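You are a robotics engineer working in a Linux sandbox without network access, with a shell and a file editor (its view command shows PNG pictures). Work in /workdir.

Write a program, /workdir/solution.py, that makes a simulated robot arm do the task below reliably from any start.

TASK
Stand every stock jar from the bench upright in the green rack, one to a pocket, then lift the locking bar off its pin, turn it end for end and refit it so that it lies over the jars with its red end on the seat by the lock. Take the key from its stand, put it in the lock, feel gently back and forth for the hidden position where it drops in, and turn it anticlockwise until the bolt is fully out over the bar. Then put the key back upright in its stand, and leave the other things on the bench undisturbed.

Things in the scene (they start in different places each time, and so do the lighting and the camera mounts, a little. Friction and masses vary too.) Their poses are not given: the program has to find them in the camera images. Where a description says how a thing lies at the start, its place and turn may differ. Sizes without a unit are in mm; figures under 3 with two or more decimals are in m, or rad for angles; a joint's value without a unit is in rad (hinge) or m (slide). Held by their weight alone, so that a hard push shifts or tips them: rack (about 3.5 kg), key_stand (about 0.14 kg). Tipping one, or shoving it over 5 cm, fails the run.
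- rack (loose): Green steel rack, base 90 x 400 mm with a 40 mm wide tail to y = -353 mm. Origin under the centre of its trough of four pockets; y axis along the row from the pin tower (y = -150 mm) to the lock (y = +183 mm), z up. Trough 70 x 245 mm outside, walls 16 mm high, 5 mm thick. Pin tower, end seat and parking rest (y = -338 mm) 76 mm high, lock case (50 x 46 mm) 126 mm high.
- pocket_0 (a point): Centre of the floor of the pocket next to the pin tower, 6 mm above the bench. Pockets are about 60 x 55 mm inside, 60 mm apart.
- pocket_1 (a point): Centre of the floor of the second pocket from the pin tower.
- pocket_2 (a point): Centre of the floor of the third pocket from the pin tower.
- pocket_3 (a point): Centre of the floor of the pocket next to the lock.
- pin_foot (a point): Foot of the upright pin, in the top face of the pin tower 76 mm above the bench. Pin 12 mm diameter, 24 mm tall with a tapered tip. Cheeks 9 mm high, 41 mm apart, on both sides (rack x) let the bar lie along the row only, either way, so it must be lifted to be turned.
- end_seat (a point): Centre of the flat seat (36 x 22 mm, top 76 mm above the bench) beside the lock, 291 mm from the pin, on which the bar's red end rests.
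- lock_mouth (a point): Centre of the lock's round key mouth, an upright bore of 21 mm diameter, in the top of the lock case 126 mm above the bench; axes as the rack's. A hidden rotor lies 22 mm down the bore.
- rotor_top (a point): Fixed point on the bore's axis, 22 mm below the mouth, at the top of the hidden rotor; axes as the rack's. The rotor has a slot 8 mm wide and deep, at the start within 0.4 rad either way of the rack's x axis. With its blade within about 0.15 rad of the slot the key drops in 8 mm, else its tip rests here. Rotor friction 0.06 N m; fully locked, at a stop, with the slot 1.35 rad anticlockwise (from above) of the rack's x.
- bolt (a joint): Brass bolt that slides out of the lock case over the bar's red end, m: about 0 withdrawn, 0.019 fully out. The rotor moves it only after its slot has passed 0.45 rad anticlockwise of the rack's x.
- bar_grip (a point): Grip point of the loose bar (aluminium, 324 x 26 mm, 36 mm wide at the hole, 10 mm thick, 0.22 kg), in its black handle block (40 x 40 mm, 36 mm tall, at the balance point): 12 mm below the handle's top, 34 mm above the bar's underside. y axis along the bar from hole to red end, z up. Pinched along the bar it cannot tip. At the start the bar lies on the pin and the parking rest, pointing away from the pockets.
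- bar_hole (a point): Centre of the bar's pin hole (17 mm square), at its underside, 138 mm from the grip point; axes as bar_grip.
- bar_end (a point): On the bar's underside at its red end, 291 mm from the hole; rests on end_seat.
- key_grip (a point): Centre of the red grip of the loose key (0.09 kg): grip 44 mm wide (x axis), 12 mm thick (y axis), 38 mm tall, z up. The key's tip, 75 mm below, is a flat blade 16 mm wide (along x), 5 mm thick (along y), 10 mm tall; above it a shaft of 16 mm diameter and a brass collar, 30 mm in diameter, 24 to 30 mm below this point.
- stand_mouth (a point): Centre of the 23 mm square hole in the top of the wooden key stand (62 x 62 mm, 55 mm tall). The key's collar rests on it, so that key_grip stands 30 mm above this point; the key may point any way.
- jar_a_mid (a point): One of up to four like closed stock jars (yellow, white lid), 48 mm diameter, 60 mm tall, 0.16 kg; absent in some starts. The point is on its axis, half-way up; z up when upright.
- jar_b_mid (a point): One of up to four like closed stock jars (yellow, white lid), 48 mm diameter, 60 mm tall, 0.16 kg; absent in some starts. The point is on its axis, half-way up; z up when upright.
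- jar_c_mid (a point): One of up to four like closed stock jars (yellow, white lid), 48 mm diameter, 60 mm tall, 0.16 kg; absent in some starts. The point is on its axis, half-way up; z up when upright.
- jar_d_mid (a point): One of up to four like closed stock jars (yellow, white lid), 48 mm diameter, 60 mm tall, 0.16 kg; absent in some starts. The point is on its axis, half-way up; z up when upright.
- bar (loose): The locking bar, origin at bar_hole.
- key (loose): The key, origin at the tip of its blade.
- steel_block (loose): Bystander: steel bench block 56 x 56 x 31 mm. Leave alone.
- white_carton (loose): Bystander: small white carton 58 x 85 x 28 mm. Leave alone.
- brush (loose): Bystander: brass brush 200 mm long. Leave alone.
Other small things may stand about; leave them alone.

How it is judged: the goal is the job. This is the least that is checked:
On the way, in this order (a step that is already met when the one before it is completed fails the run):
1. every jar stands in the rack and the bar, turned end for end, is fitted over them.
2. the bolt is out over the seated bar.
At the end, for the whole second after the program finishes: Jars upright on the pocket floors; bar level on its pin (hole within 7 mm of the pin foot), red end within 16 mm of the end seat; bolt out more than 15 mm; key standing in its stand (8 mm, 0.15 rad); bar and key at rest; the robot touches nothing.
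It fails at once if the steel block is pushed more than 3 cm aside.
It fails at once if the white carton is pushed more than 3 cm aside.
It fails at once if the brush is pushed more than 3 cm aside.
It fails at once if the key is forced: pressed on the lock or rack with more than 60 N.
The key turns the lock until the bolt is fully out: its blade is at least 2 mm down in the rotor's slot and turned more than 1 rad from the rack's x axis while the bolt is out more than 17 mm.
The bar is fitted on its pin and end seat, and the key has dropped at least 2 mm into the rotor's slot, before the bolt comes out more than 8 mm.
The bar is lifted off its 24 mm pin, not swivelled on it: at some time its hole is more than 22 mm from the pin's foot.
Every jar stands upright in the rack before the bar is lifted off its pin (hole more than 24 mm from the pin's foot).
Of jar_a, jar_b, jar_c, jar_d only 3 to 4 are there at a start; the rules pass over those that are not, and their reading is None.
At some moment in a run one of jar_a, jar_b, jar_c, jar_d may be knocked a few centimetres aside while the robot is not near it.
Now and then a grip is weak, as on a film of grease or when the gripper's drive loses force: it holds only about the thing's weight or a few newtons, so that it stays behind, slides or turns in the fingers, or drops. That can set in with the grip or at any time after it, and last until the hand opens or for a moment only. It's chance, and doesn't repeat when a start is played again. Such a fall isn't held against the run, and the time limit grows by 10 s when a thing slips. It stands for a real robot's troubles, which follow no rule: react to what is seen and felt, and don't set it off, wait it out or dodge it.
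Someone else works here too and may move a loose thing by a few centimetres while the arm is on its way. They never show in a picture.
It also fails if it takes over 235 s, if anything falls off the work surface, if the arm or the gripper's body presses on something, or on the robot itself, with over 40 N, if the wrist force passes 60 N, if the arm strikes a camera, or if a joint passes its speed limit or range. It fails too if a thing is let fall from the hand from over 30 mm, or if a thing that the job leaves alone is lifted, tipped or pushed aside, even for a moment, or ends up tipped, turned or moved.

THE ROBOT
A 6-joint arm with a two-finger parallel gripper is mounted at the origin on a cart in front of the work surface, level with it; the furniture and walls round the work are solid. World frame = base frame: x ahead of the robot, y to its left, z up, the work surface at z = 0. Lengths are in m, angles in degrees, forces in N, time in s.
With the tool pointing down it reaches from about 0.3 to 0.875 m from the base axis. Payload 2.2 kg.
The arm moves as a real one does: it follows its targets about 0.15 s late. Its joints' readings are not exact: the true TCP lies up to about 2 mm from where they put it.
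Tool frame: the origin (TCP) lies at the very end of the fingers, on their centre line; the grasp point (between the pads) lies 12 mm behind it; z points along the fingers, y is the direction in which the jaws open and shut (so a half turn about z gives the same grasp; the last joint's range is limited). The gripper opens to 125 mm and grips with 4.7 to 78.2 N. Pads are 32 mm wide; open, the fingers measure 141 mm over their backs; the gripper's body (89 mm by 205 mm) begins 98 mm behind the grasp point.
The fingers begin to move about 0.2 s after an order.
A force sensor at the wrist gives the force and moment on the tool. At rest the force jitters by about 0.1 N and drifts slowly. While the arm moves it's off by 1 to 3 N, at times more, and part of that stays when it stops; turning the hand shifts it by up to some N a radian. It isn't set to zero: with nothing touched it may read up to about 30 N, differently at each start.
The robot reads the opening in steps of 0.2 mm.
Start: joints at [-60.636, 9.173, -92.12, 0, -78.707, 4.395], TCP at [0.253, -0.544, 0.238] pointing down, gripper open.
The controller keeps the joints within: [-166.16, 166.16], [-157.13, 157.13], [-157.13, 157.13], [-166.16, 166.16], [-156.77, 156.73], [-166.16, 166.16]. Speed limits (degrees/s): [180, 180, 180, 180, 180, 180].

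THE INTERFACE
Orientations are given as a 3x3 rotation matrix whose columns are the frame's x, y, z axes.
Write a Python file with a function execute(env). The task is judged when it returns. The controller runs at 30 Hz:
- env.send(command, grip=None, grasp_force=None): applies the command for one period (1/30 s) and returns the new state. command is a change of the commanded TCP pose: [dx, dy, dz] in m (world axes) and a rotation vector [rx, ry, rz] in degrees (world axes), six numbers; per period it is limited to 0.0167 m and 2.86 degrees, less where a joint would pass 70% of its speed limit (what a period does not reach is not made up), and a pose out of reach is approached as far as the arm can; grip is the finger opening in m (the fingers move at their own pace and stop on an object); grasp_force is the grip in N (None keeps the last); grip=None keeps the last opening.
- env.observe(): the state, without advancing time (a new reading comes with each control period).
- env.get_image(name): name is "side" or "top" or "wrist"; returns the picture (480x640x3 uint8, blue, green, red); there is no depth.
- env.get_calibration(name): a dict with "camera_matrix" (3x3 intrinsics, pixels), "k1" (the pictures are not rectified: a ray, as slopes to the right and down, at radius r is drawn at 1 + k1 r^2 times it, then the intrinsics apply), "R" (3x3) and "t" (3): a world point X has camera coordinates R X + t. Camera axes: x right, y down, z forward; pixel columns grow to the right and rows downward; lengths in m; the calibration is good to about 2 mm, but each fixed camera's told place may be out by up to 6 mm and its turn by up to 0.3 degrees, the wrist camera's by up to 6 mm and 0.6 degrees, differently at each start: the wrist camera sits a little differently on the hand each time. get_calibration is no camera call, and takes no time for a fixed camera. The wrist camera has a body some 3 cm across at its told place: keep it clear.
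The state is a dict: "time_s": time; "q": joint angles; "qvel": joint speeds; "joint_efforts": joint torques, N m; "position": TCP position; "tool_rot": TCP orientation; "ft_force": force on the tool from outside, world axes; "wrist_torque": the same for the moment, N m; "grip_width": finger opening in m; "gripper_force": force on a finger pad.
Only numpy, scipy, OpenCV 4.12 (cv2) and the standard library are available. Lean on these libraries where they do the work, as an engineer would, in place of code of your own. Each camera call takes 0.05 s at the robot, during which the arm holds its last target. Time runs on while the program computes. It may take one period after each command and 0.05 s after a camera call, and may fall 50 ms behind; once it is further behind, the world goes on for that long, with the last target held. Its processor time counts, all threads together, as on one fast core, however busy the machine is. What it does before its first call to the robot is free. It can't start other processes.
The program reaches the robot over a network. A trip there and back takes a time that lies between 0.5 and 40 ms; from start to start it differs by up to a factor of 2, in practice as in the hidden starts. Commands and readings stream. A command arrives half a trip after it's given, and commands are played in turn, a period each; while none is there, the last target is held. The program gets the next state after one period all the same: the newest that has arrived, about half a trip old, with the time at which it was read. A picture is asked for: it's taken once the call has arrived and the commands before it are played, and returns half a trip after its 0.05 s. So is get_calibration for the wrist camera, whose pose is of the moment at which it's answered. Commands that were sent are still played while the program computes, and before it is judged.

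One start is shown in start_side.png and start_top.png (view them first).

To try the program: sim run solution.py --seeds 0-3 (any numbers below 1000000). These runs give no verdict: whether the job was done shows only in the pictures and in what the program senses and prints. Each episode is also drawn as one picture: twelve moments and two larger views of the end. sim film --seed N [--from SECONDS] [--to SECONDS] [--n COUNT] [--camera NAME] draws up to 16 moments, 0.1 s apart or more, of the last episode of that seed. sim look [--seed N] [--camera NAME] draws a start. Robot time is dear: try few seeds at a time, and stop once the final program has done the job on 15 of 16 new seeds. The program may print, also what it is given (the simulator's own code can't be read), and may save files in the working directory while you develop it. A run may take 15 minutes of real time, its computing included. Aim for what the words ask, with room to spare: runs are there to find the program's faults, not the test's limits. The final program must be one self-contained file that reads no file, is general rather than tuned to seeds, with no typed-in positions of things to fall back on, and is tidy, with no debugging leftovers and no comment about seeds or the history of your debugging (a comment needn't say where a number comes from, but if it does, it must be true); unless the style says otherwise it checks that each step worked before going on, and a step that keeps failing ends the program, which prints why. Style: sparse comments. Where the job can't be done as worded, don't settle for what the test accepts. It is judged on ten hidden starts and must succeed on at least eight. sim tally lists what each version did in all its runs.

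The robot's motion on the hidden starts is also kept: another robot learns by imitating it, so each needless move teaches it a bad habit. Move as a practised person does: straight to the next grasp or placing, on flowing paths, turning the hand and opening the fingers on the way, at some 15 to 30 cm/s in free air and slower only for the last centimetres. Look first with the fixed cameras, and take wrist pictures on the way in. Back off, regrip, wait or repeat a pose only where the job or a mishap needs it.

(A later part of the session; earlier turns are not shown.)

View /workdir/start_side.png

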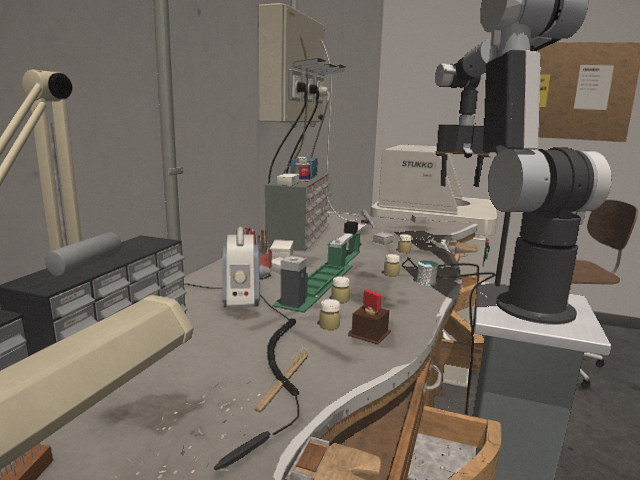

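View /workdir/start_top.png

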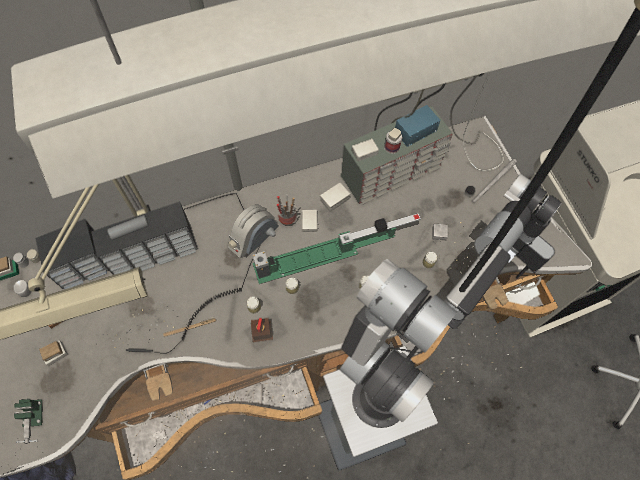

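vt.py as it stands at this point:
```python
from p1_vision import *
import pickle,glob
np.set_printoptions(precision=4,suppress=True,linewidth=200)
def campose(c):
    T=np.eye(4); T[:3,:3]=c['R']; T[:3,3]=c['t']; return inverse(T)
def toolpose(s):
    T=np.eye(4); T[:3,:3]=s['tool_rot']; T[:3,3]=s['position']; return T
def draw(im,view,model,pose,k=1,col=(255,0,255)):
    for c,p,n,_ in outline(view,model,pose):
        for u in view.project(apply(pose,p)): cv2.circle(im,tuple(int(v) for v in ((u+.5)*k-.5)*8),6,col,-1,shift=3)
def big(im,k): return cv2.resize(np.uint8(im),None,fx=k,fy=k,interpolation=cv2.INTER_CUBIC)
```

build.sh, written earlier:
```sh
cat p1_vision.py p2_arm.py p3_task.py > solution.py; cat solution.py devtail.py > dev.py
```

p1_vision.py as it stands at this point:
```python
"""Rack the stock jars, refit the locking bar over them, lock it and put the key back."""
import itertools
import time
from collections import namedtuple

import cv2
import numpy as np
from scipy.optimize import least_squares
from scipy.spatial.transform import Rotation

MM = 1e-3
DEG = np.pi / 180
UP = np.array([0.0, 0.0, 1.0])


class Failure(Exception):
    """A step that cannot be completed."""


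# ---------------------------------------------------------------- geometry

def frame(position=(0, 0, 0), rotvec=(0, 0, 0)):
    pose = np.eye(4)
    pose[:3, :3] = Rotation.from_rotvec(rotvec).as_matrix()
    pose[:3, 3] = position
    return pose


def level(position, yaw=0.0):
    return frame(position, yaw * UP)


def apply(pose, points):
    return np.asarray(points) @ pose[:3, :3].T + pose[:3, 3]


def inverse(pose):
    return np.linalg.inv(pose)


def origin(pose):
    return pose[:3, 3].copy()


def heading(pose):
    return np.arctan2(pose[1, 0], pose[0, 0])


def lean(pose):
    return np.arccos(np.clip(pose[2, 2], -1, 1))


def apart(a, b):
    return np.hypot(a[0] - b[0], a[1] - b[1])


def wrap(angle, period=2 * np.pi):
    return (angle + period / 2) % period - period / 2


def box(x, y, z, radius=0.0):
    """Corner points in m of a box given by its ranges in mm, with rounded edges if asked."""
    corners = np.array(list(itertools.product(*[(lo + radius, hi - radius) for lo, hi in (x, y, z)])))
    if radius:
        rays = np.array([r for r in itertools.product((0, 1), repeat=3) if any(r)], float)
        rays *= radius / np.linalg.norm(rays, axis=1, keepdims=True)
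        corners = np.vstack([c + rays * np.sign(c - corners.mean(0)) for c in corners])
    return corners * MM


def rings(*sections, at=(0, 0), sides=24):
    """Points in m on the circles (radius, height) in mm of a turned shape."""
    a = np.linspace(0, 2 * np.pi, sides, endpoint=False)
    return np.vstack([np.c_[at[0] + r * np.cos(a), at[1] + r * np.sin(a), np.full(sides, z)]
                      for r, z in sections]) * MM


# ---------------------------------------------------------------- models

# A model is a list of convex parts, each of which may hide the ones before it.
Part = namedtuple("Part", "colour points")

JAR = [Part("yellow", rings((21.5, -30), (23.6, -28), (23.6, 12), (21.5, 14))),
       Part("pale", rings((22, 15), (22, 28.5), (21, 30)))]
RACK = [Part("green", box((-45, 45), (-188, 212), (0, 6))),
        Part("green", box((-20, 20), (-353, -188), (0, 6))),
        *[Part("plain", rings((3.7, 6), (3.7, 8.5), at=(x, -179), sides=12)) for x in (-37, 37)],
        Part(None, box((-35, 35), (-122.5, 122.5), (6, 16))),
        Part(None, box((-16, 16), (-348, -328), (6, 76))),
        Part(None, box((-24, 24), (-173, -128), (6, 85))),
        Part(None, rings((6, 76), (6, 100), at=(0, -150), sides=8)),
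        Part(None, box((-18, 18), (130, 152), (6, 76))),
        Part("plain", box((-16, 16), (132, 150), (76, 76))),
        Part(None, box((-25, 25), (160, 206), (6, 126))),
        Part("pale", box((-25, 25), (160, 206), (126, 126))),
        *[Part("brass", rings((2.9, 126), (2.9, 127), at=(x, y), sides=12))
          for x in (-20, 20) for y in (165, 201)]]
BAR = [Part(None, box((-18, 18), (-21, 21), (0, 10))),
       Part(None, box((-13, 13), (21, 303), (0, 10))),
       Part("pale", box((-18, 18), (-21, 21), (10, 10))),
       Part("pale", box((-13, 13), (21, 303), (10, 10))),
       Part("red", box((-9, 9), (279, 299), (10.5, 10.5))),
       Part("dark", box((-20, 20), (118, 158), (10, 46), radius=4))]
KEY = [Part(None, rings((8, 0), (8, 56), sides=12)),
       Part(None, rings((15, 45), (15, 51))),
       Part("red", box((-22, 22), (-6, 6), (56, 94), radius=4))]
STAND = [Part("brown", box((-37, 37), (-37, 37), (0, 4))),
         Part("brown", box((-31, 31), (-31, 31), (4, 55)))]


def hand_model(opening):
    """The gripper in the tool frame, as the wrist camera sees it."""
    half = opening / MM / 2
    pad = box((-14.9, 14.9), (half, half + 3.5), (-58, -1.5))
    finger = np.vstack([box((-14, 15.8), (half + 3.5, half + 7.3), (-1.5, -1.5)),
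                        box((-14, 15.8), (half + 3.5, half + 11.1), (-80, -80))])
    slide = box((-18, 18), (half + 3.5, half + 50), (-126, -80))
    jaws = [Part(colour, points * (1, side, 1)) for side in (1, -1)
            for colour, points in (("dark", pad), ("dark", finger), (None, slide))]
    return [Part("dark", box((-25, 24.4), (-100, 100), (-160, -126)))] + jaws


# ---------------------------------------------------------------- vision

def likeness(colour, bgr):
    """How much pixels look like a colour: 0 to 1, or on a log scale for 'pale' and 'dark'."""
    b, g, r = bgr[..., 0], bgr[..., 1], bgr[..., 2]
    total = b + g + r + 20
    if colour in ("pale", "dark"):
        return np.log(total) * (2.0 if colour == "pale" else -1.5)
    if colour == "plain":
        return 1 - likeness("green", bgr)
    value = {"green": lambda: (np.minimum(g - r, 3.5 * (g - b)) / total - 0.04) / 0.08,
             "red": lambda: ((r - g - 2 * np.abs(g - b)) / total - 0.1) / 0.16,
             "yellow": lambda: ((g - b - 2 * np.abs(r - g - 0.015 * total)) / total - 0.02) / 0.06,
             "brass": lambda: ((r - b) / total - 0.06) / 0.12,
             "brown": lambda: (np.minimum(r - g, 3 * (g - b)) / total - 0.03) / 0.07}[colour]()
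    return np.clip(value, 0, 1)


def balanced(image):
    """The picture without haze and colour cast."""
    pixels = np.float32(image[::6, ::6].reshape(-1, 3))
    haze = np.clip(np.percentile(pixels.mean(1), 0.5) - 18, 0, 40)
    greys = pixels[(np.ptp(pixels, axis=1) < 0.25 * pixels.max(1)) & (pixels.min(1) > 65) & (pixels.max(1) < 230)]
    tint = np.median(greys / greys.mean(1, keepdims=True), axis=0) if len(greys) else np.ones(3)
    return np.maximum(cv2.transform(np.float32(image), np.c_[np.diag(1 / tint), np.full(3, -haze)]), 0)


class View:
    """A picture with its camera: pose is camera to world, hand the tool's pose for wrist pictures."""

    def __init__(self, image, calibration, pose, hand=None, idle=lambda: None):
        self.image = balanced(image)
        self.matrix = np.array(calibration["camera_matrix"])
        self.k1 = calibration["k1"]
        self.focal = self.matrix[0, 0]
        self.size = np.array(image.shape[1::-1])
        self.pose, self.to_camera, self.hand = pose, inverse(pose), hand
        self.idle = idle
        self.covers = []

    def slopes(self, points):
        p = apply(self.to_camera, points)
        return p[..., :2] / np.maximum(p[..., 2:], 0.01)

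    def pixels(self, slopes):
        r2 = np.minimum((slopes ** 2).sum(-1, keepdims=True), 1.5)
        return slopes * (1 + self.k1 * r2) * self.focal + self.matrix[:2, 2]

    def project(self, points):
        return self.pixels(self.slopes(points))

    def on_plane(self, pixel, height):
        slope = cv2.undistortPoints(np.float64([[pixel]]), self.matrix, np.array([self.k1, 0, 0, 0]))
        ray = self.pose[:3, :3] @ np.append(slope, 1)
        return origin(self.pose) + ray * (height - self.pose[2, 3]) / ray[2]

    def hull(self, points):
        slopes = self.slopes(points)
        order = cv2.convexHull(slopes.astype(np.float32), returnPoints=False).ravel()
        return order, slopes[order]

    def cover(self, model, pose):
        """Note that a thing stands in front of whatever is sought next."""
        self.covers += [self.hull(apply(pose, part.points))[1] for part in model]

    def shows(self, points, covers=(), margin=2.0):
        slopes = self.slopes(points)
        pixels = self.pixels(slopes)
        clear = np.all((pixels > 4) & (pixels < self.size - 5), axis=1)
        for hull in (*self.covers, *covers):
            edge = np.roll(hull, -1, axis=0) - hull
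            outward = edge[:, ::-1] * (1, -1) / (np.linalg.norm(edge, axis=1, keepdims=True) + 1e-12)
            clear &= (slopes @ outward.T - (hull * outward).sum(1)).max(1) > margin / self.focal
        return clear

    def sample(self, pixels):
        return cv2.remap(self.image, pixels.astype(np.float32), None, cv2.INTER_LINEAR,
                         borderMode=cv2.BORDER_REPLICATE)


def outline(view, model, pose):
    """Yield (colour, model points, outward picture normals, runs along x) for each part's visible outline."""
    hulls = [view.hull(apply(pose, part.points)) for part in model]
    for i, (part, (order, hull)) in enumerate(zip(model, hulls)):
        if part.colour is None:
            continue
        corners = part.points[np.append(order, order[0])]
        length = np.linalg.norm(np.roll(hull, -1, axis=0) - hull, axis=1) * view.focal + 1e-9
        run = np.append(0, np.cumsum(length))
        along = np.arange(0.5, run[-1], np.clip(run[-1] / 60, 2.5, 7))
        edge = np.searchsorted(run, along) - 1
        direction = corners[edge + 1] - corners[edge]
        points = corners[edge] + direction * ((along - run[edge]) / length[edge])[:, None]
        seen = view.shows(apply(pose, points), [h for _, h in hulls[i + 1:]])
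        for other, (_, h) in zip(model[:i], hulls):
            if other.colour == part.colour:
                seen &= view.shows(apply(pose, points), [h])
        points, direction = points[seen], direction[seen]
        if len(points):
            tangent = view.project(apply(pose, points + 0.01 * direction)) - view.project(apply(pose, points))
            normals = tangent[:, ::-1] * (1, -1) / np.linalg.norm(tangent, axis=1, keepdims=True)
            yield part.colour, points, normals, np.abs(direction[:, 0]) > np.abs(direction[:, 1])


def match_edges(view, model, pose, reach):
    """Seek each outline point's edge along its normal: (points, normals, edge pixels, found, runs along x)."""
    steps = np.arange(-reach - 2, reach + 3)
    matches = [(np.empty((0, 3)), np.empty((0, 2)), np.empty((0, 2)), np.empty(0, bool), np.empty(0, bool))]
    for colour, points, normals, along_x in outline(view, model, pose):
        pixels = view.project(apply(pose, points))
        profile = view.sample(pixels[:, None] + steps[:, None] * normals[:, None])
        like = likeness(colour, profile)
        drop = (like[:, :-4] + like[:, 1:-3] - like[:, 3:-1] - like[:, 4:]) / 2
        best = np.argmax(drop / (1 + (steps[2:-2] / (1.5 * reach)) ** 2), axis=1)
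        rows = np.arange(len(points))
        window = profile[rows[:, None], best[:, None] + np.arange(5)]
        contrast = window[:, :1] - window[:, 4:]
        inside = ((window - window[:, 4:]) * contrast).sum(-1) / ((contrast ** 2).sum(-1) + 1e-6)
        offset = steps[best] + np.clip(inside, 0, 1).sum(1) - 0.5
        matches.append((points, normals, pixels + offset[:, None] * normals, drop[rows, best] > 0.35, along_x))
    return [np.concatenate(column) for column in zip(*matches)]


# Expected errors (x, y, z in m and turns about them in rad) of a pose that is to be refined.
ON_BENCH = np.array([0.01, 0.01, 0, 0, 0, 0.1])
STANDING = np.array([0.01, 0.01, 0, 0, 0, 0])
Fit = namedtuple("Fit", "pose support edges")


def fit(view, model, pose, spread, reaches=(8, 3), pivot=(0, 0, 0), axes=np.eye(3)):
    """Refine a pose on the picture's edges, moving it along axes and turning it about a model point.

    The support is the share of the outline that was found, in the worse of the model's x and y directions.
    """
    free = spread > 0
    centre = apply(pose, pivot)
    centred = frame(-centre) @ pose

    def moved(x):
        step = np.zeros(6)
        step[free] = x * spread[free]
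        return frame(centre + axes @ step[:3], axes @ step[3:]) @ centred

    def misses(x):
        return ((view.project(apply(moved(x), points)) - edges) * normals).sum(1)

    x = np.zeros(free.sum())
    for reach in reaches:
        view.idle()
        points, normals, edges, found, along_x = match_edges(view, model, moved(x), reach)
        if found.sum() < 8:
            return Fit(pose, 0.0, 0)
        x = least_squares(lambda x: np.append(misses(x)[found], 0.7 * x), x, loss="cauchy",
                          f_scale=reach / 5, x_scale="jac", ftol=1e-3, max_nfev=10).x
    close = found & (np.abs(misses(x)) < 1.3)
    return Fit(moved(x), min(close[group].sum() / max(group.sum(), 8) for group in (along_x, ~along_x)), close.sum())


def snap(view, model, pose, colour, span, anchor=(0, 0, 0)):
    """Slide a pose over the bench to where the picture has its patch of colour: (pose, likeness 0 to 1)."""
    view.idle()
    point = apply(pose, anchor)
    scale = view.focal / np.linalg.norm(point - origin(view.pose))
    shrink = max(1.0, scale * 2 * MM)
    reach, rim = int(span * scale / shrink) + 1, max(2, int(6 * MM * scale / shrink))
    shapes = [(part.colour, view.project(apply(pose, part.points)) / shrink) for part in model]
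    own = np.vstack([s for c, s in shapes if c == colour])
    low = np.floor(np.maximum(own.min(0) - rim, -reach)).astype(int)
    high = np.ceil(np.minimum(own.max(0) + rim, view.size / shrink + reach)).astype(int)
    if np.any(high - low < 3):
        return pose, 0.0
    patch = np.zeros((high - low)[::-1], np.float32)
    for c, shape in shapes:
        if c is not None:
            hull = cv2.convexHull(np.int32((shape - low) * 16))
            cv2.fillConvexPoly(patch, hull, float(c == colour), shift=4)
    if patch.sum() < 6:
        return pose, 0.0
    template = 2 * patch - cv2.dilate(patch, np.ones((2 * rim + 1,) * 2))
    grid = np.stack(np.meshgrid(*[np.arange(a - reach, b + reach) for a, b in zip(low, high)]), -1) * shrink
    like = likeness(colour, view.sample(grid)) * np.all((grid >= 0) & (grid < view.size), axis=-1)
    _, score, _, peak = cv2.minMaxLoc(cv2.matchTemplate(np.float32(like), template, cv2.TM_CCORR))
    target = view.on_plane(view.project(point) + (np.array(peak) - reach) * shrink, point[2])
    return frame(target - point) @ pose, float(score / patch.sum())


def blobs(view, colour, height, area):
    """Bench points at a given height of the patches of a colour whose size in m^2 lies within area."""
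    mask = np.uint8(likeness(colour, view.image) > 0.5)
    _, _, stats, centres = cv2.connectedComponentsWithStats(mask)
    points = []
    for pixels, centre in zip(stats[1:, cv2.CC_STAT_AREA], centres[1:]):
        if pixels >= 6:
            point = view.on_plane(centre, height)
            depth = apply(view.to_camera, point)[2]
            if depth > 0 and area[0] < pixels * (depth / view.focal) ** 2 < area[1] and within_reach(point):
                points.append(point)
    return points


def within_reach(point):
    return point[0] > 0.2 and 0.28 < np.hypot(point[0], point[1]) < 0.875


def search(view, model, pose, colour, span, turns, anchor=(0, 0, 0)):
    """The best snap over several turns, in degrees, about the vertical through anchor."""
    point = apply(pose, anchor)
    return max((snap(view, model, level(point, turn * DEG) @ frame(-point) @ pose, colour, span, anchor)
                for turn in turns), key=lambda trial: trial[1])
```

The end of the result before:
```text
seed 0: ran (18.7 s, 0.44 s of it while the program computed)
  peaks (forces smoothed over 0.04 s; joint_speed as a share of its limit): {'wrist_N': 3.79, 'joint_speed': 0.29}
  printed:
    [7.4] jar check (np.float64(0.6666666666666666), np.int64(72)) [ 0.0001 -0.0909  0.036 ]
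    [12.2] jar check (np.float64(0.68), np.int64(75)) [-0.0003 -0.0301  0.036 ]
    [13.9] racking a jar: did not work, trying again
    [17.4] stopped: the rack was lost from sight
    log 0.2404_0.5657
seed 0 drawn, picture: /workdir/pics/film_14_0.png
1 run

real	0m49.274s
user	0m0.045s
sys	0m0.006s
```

```bash
cd /workdir; cat > show.py <<'E'
import sys
from vt import *
import p1_vision as P
def load(tag):
    f=sorted(glob.glob(f'data/log_{tag}*.pkl'),key=__import__('os').path.getmtime)[-1]; return pickle.load(open(f,'rb'))
def getview(L,i):
    d=L['views'][i]; v=View(d['im'],d['c'],d['pose'],d['hand'])
    if d['hand'] is not None: v.cover(hand_model(d['w']),d['hand'])
    return v
if __name__=='__main__':
    L=load(sys.argv[1]); t0,t1=float(sys.argv[2]),float(sys.argv[3]); ims=[]
    for i,d in enumerate(L['views']):
        if not t0<=d['t']<=t1: continue
        v=getview(L,i); im=d['im'].copy(); print(i,round(d['t'],2),None if d['hand'] is None else origin(d['hand']))
        for j,n,p0,p,s,e in L['fits']:
            if j==i and n!='HAND':
                print('    ',n,origin(p),round(heading(p)/DEG,2),'lean',round(lean(p)/DEG,1),'d',((origin(p)-origin(p0))*1000).round(1),round(s,2),e); draw(im,v,getattr(P,n),p,1,(255,0,255) if s>.5 else (0,0,255))
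        cv2.putText(im,f"{i} t={d['t']:.1f}",(5,470),0,.7,(255,255,255)); ims.append(im)
    ims=ims[:12]
    while len(ims)%3: ims.append(ims[0]*0)
    cv2.imwrite('v0.png',np.vstack([np.hstack(ims[i:i+3]) for i in range(0,len(ims),3)]))
E
python3 show.py 0.2404 0 99; python3 show.py 0.2404 9 99 >/dev/null
```

View /workdir/v0.png

```text
0 0.05 [ 0.2537 -0.5427  0.2345]
1 0.1 None
     RACK [0.5892 0.0749 0.    ] -3.01 lean 0.0 d [-2.8  0.2  0. ] 0.81 69
     JAR [0.469  0.0047 0.03  ] 0.0 lean 0.0 d [0.5 2.8 0. ] 1.0 23
     JAR [0.477  0.1861 0.03  ] 0.0 lean 0.0 d [-4.3  0.6  0. ] 0.92 22
2 0.15 None
     JAR [ 0.4309 -0.2352  0.03  ] 0.0 lean 0.0 d [-1.6 10.8  0. ] 0.94 28
     JAR [0.4602 0.0322 0.03  ] 0.0 lean 0.0 d [-1.5  3.9  0. ] 0.95 34
     JAR [0.4684 0.2076 0.03  ] 0.0 lean 0.0 d [-1.4  5.   0. ] 0.96 38
3 2.02 [ 0.4004 -0.2911  0.1133]
     JAR [ 0.435  -0.2311  0.03  ] 0.0 lean 0.0 d [4.2 4.1 0. ] 0.0 7
     JAR [ 0.4371 -0.2671  0.03  ] 0.0 lean 0.0 d [-1.4 -1.1  0. ] 0.61 57
4 2.91 [ 0.4358 -0.2632  0.0837]
     JAR [ 0.4373 -0.2675  0.03  ] 0.0 lean 0.0 d [ 0.2 -0.4  0. ] 0.64 61
5 5.42 [ 0.5494 -0.0774  0.1483]
     JAR [ 0.5495 -0.076   0.1485] -0.08 lean 0.9 d [-0.  -0.2  1.8] 0.53 53
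     RACK [0.5887 0.0778 0.    ] -2.74 lean 0.0 d [-0.5  2.9  0. ] 1.0 77
6 5.88 [ 0.5817 -0.0197  0.1239]
     JAR [ 0.5817 -0.0184  0.1244] 0.19 lean 0.3 d [-0.  -0.1  0.2] 0.7 62
     RACK [0.5887 0.0777 0.    ] -2.81 lean 0.0 d [ 0.  -0.2  0. ] 0.96 96
7 7.39 [ 0.581  -0.0146  0.0515]
     JAR [ 0.5843 -0.0132  0.036 ] -2.81 lean 0.0 d [ 0.  -0.9  0. ] 0.67 72
     JAR [0.4672 0.0069 0.03  ] 0.0 lean 0.0 d [ 0.6 -1.5  0. ] 0.75 51
8 8.07 [ 0.5447 -0.0075  0.092 ]
     JAR [0.4674 0.0065 0.03  ] 0.0 lean 0.0 d [ 0.5 -1.   0. ] 0.8 52
9 8.53 [0.4744 0.0048 0.0846]
     JAR [0.4675 0.006  0.03  ] 0.0 lean 0.0 d [ 0.2 -0.6  0. ] 0.63 63
10 10.28 [0.5085 0.0179 0.1007]
     JAR [0.5083 0.0159 0.1122] -0.12 lean 1.5 d [-0.3 -2.5 11.1] 0.52 39
     RACK [0.5885 0.0777 0.    ] -2.66 lean 0.0 d [-0.2  0.1  0. ] 0.91 72
11 10.73 [0.5779 0.0437 0.102 ]
     JAR [0.5778 0.0438 0.1046] -0.06 lean 0.2 d [ 0.1  2.  -8.9] 0.68 57
     RACK [0.5883 0.0777 0.    ] -2.78 lean 0.0 d [-0.2 -0.   0. ] 0.99 92
12 12.22 [0.5848 0.0466 0.0538]
     JAR [0.5866 0.0477 0.036 ] -2.78 lean 0.0 d [-0.3 -0.1  0. ] 0.68 75
13 13.17 [0.5262 0.1234 0.0893]
     JAR [0.4751 0.188  0.03  ] 0.0 lean 0.0 d [ 0.4 -1.7  0. ] 0.73 30
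14 13.62 [0.4811 0.1804 0.0825]
     JAR [0.4745 0.1871 0.03  ] 0.0 lean 0.0 d [-2.5  1.   0. ] 0.51 51
     JAR [0.4745 0.1871 0.03  ] 0.0 lean 0.0 d [-1.1 -1.7  0. ] 0.51 51
15 13.77 [0.4775 0.185  0.0818]
     JAR [0.4743 0.1871 0.03  ] 0.0 lean 0.0 d [-0.3 -1.5  0. ] 0.54 53
16 13.92 [0.4772 0.1851 0.0815]
     JAR [0.4743 0.1871 0.03  ] 0.0 lean 0.0 d [-0.3 -1.5  0. ] 0.54 53
17 13.97 None
     JAR [0.5839 0.0553 0.03  ] 0.0 lean 0.0 d [-1.3  8.6  0. ] 0.71 25
     JAR [0.5831 0.0566 0.03  ] 0.0 lean 0.0 d [-5.9 10.3  0. ] 0.71 24
     JAR [0.4685 0.2063 0.03  ] 0.0 lean 0.0 d [-1.2  3.8  0. ] 0.62 29
18 14.02 None
     JAR [ 0.5886 -0.0168  0.03  ] 0.0 lean 0.0 d [-1.5  0.4  0. ] 1.0 24
     JAR [0.5915 0.0447 0.03  ] 0.0 lean 0.0 d [-0.6  0.8  0. ] 1.0 24
     JAR [0.4795 0.1881 0.03  ] 0.0 lean 0.0 d [0.8 2.6 0. ] 0.08 4
19 14.07 [0.477  0.1851 0.0814]
     JAR [0.4743 0.1872 0.03  ] 0.0 lean 0.0 d [  5.8 -19.1   0. ] 0.5 51
     JAR [0.4743 0.1872 0.03  ] 0.0 lean 0.0 d [-0.1 -1.5  0. ] 0.62 57
20 14.82 [0.472  0.1928 0.0813]
     JAR [0.4743 0.1871 0.03  ] 0.0 lean 0.0 d [ 0.  -0.1  0. ] 0.64 61
21 16.61 [0.5162 0.1813 0.1017]
     JAR [0.5161 0.1811 0.1052] 0.08 lean 1.0 d [-0.1 -0.3  2.3] 0.56 39
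     RACK [0.5883 0.077  0.    ] -2.77 lean 0.0 d [-0.  -0.7  0. ] 0.38 90
     RACK [0.5946 0.2003 0.    ] -2.73 lean 0.0 d [ 0.2 64.8  0. ] 0.0 82
22 17.06 [0.584  0.1675 0.0782]
     JAR [0.5839 0.1674 0.0814] -0.04 lean 0.7 d [-0.  -0.  -0.3] 0.79 64
     RACK [0.5882 0.0777 0.    ] -2.78 lean 0.0 d [-0.1  0.   0. ] 0.0 86
     RACK [0.5905 0.1265 0.    ] -2.77 lean 0.0 d [-0.9  0.3  0. ] 0.0 80
23 17.3 [0.5912 0.1667 0.067 ]
     JAR [0.5911 0.1665 0.0703] 0.04 lean 0.7 d [-0.  -0.   0.1] 0.79 64
     RACK [0.5882 0.0777 0.    ] -2.79 lean 0.0 d [-0.2  0.   0. ] 0.0 84
     RACK [0.5911 0.1387 0.    ] -2.77 lean 0.0 d [-0.8  0.2  0. ] 0.0 76
```

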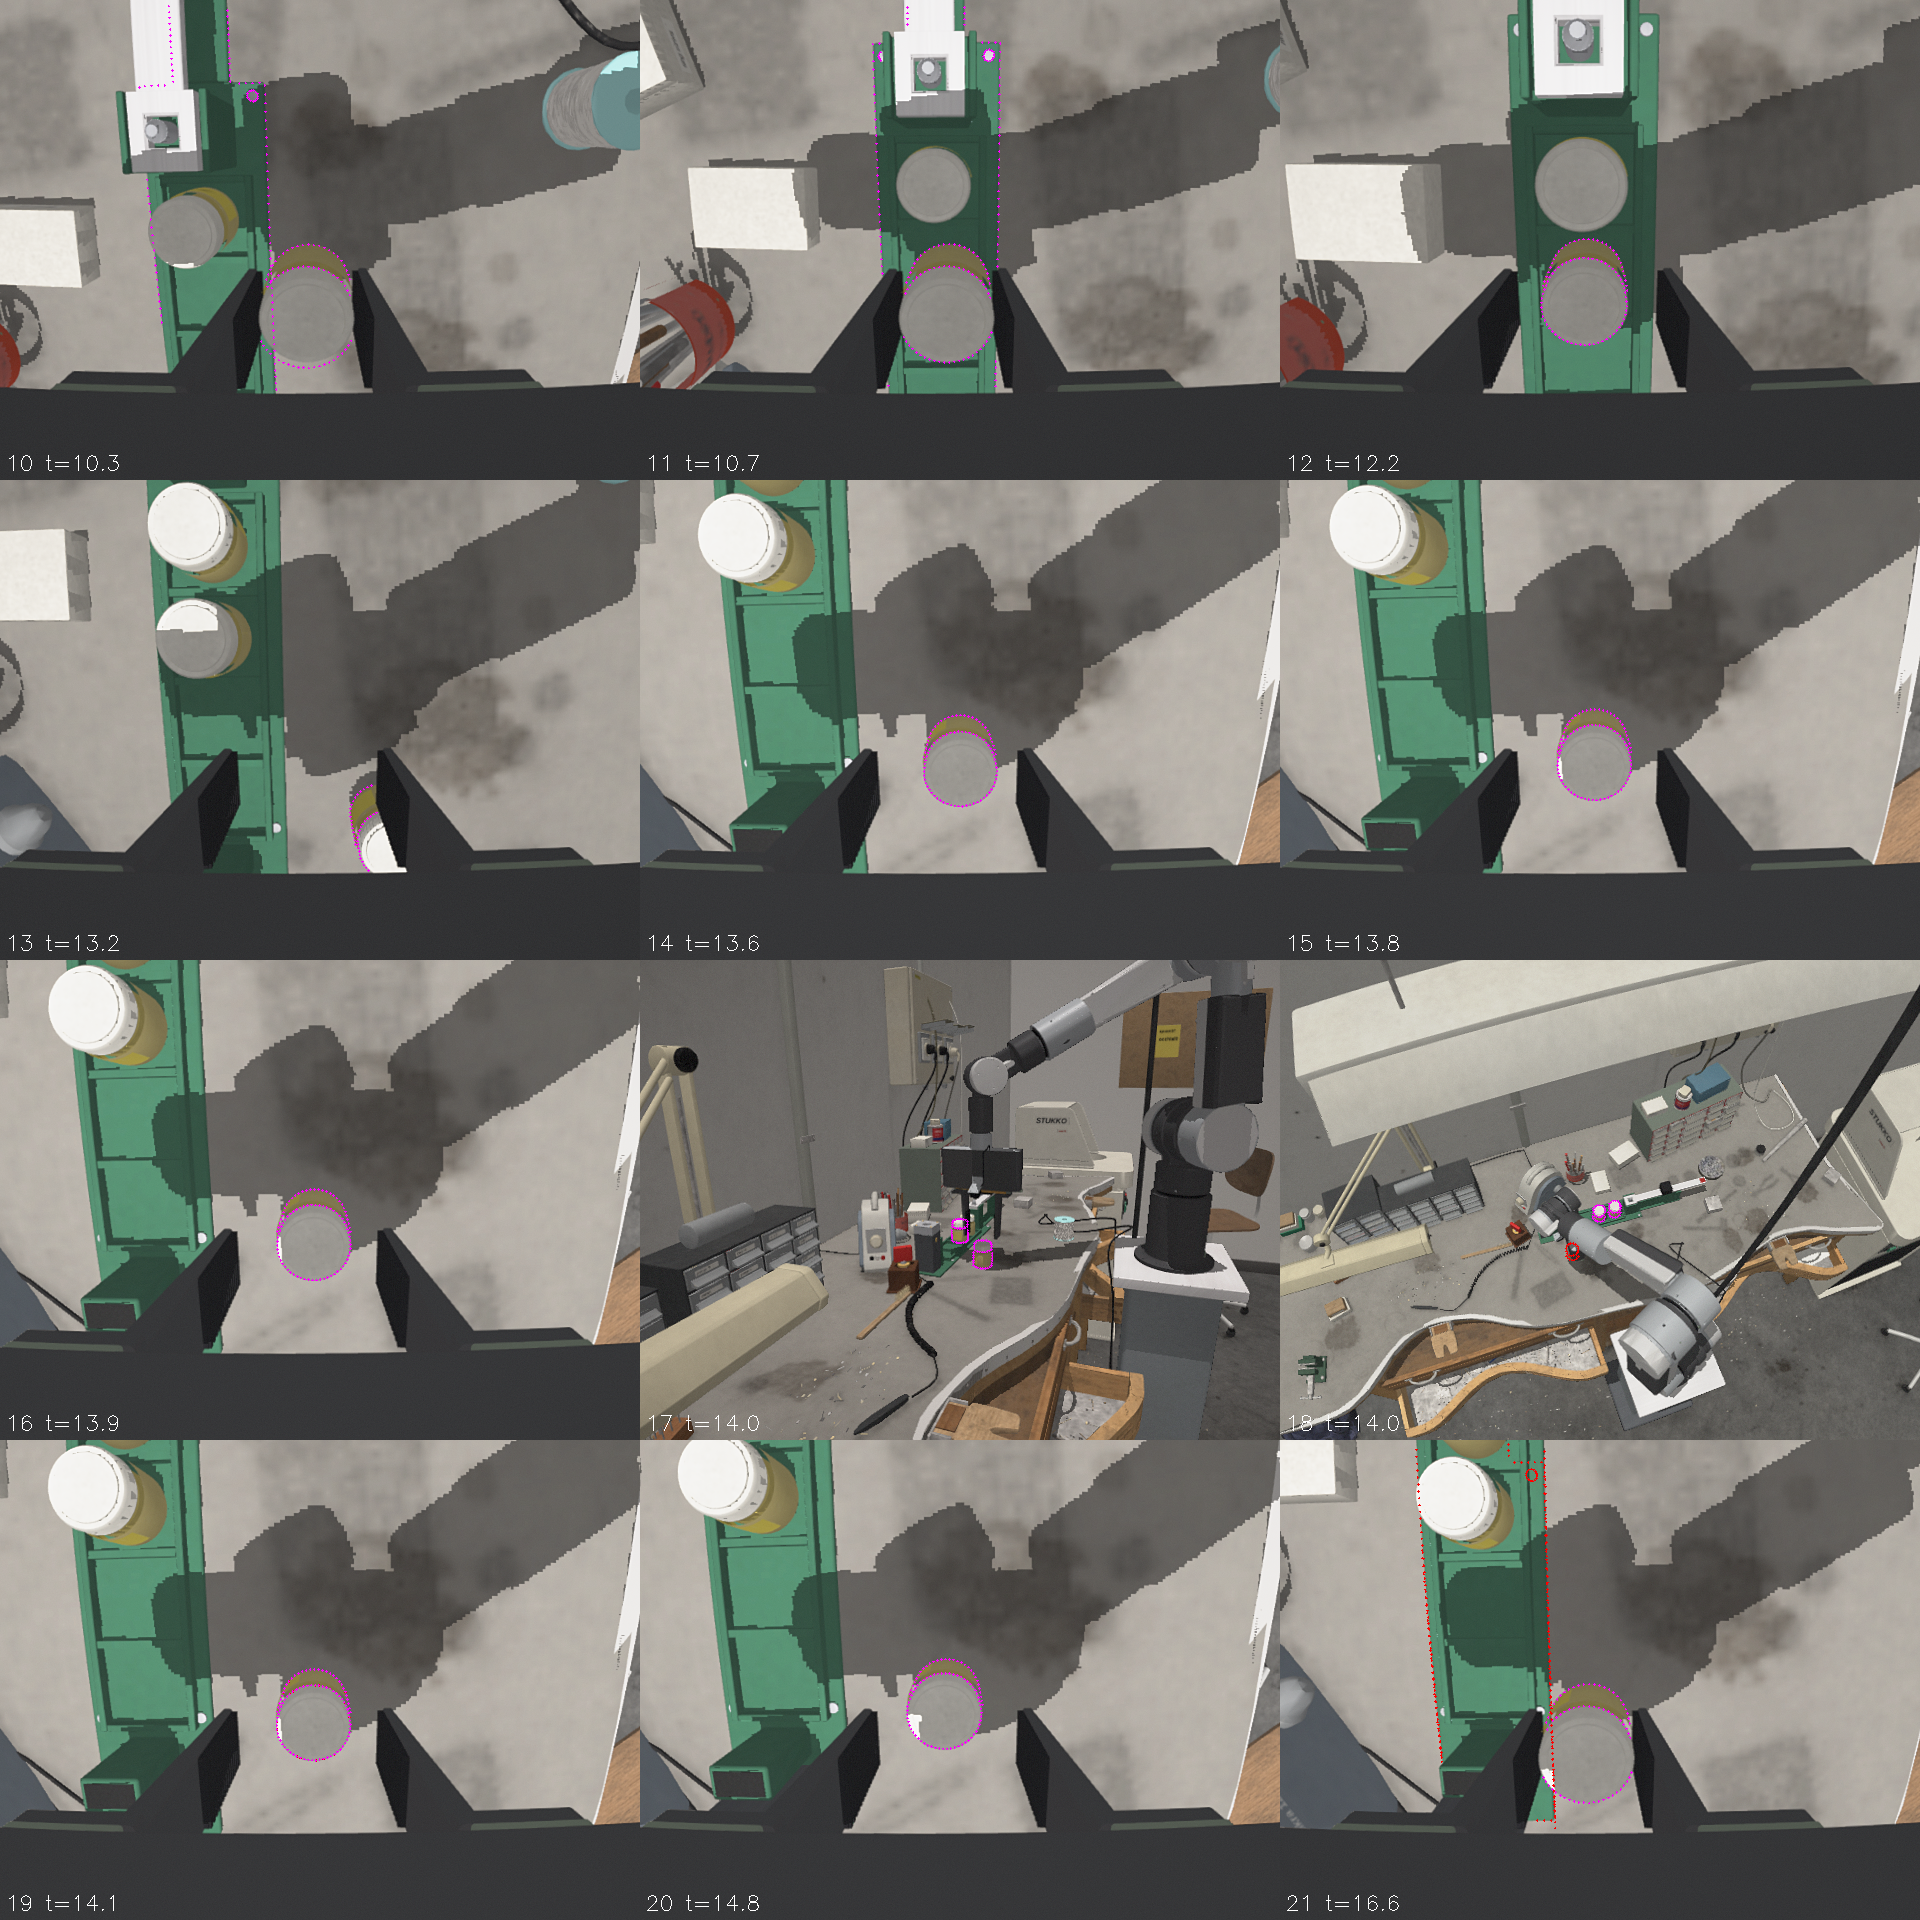

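```bash
cd /workdir; python3 - <<'E'
s=open('p1_vision.py').read()
s=s.replace('Part("pale", rings((22, 15)','Part("white", rings((22, 15)')
s=s.replace('''        like = likeness(colour, profile)
        drop = (like[:, :-4] + like[:, 1:-3] - like[:, 3:-1] - like[:, 4:]) / 2
''','''        drop = edge_strength(colour, profile)
''')
s=s.replace('''def balanced(''','''def edge_strength(colour, profile):
    """How sharply a colour ends at each place along rows of pixels."""
    if colour == "white":
        # In shadow a white lid can be darker than the lit bench behind it.
        brighter = edge_strength("pale", profile)
        return np.abs(brighter) + np.maximum(0, -edge_strength("yellow", profile))
    like = likeness(colour, profile)
    return (like[:, :-4] + like[:, 1:-3] - like[:, 3:-1] - like[:, 4:]) / 2


def balanced(''')
s=s.replace('''    return Fit(moved(x), min(close[group].sum() / max(group.sum(), 8) for group in (along_x, ~along_x)), close.sum())''','''    shares = [close[group].mean() for group in (along_x, ~along_x) if group.sum() >= 8]
    return Fit(moved(x), min(shares, default=0.0), close.sum())''')
s=s.replace('''at=(x, -179), sides=12)) for x in (-37, 37)],''','''at=(x, y), sides=12))
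          for x in (-37, 37) for y in (-179, 115)],''')
open('p1_vision.py','w').write(s)
E
cat > refit.py <<'E'
from show import *
L=load(sys.argv[1])
for j,n,p0,p,s,e in L['fits']:
    if n=='JAR' and L['views'][j]['hand'] is not None:
        v=getview(L,j); held=abs(p[2,3]-.033)>.005
        f=fit(v,JAR,p0,np.array([0.004, 0.0005, 0.006, 0.003, 0.08, 0.003]) if held else STANDING,(8,3),axes=v.hand[:3,:3] if held else np.eye(3)); print(j,held,round(s,2),round(f.support,2),f.edges,origin(inverse(v.hand)@f.pose)*1000 if held else origin(f.pose),round(lean(f.pose)/DEG,1))
E
python3 refit.py 0.2404; sh build.sh; sim run dev.py --seeds 0
```

```text
3 False 0.0 0.03 10 [ 0.4368 -0.2316  0.03  ] 0.0
3 False 0.61 0.73 60 [ 0.437  -0.2672  0.03  ] 0.0
4 False 0.64 0.67 66 [ 0.4373 -0.2675  0.03  ] 0.0
5 True 0.53 0.6 55 [-1.322   0.0469 -0.4001] 1.0
6 True 0.7 0.73 63 [-1.2716  0.0415 -0.3834] 0.2
7 False 0.67 0.69 73 [ 0.5843 -0.0132  0.036 ] 0.0
7 False 0.75 0.75 50 [0.4673 0.0069 0.03  ] 0.0
8 False 0.8 0.8 52 [0.4674 0.0065 0.03  ] 0.0
9 False 0.63 0.63 62 [0.4675 0.006  0.03  ] 0.0
10 True 0.52 0.56 41 [  2.0015   0.0948 -11.5164] 1.5
11 True 0.68 0.68 56 [-0.0504  0.0733 -2.7668] 0.1
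12 False 0.68 0.7 76 [0.5866 0.0477 0.036 ] 0.0
13 False 0.73 0.73 30 [0.4751 0.188  0.03  ] 0.0
14 False 0.51 0.8 72 [0.4745 0.1873 0.03  ] 0.0
14 False 0.51 0.78 72 [0.4744 0.1874 0.03  ] 0.0
15 False 0.54 0.68 69 [0.4742 0.1873 0.03  ] 0.0
16 False 0.54 0.7 68 [0.4743 0.1873 0.03  ] 0.0
19 False 0.5 0.0 7 [0.472  0.1974 0.03  ] 0.0
19 False 0.62 0.66 66 [0.4742 0.1874 0.03  ] 0.0
20 False 0.64 0.73 74 [0.4744 0.1873 0.03  ] 0.0
21 True 0.56 0.65 44 [ 0.2315  0.0592 -3.7177] 1.0
22 True 0.79 0.79 63 [ 0.178   0.0747 -3.1576] 0.7
23 True 0.79 0.75 62 [ 0.1812  0.1248 -3.231 ] 0.7
seed 0: ran (43.69 s, 0.42 s of it while the program computed)
  peaks (forces smoothed over 0.04 s; joint_speed as a share of its limit): {'wrist_N': 25.29, 'joint_speed': 0.41}; upsets: ['jar_a knocked at 41.4 s']
  printed:
    [7.4] jar check (np.float64(0.6470588235294118), np.int64(72)) [ 0.0001 -0.091   0.036 ]
    [11.9] jar check (np.float64(0.7755102040816326), np.int64(79)) [ 0.0012 -0.028   0.036 ]
    [17.0] jar check (np.float64(0.66), np.int64(74)) [-0.      0.0906  0.036 ]
    [26.3] bar True 0.0017272552508697664
    [27.1] True [ 0.0004 -0.1502  0.0779] 0.0006864348886659161
    [34.0] key True -0.0020917796233674846
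    [34.0] 0 -0.29 -0.299 2.09 2.05 [-0.4 -0.5  3.4] [-0.02  0.16 -0.  ]
    [34.1] 3 -0.25 -0.288 2.55 1.72 [0.5 0.1 3.8] [0.14 0.04 0.01]
    [34.2] 6 -0.22 -0.262 2.45 1.58 [ 0.1 -0.1  3.6] [ 0.19 -0.03 -0.01]
    [34.3] 9 -0.18 -0.231 2.56 2.01 [ 0.1 -1.   0.5] [ 0.11 -0.13 -0.01]
    [34.4] 12 -0.15 -0.197 2.82 3.01 [ 0.6  0.2 -0.1] [ 0.15 -0.03 -0.02]
    [34.5] 15 -0.11 -0.163 2.74 3.9 [ 0.4 -0.1  0.1] [ 0.1  -0.04  0.  ]
    [34.6] 18 -0.08 -0.128 3.19 4.71 [-0.6 -0.1  0.2] [ 0.03 -0.03 -0.01]
    [34.7] 21 -0.04 -0.093 3.82 5.55 [-0.1 -0.2  0.3] [ 0.04 -0.05  0.01]
    [34.8] 24 0.01 -0.057 4.35 6.31 [ 1.1 -0.7  0.5] [-0.02 -0.05 -0.01]
    [34.9] 27 0.08 -0.005 4.91 7.14 [0.3 0.3 0.3] [-0.01 -0.04 -0.02]
    [35.0] 30 0.15 0.058 5.52 8.01 [ 0.3 -1.6 -0. ] [-0.02 -0.05 -0.  ]
    [35.1] 33 0.22 0.126 6.26 9.13 [ 0.6 -1.  -0.4] [ 0.13 -0.04 -0.02]
    [35.2] 36 0.29 0.195 7.25 9.97 [ 1.4 -1.2  0.1] [ 0.27 -0.03 -0.02]
    [35.3] 39 0.36 0.265 8.18 10.65 [ 0.8 -1.   0.9] [ 0.42 -0.03 -0.02]
    [35.4] 42 0.43 0.334 8.62 10.9 [ 0.4 -0.3  2.8] [ 0.41  0.1  -0.07]
    [35.5] 45 0.5 0.404 8.91 11.09 [-0.1 -1.1  2.6] [ 0.39  0.1  -0.09]
    [35.6] 48 0.57 0.474 9.16 11.18 [ 1.3 -1.2  2.6] [ 0.38  0.09 -0.07]
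    [35.7] 51 0.64 0.544 9.35 11.31 [ 1.2 -0.4  2.5] [ 0.38  0.08 -0.08]
    [35.8] 54 0.71 0.614 9.37 11.52 [ 1.9 -0.1  2.3] [ 0.37  0.12 -0.08]
    [35.9] 57 0.78 0.684 9.42 11.51 [0.5 0.  3.4] [ 0.37  0.18 -0.08]
    [36.0] 60 0.85 0.754 9.45 11.09 [ 1.  -0.7  4.5] [ 0.37  0.22 -0.08]
    [36.1] 63 0.92 0.824 9.45 10.47 [ 1.4 -0.2  5.3] [ 0.37  0.21 -0.09]
    [36.2] 66 0.99 0.894 9.47 10.03 [ 0.6 -0.4  4.2] [ 0.37  0.17 -0.08]
    [36.3] 69 1.06 0.964 9.42 10.04 [ 1.3 -0.6  2.2] [ 0.42  0.03 -0.09]
    [36.4] 72 1.13 1.034 9.41 10.32 [ 1.2 -1.6  1.9] [ 0.42 -0.02 -0.08]
    [36.5] 75 1.21 1.104 9.43 10.48 [ 2.3 -1.1  2.8] [ 0.43  0.01 -0.1 ]
    [36.6] 78 1.28 1.174 9.44 10.39 [ 2.9 -0.9  3.4] [ 0.43  0.04 -0.09]
    [36.7] 81 1.35 1.244 9.41 10.33 [ 2.6 -0.6  3. ] [ 0.42  0.06 -0.07]
    [36.8] 84 1.42 1.314 9.44 10.36 [ 2.3 -0.3  3.3] [ 0.43  0.03 -0.08]
    [36.9] 87 1.49 1.384 9.45 10.28 [ 2.2 -0.9  3.5] [ 0.42  0.03 -0.08]
    [37.0] 90 1.56 1.454 9.42 10.24 [ 3.3 -0.2  3.4] [ 0.42  0.01 -0.08]
    [37.1] 93 1.63 1.524 9.41 10.2 [ 3.5 -0.8  2.9] [ 0.43 -0.01 -0.07]
    [37.2] 96 1.7 1.594 9.43 10.18 [ 3.3 -0.2  3. ] [ 0.43 -0.03 -0.07]
    [37.3] 99 1.77 1.663 9.42 10.16 [ 3.4 -0.4  3.5] [ 0.4  -0.04 -0.17]
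    [41.4] stand False -0.000949961365291907
    [42.3] True [-0.0005 -0.0008  0.0091]
    [42.3] done
    log 0.2404_0.5657
seed 0 drawn, picture: /workdir/pics/film_15_0.png
1 run
```

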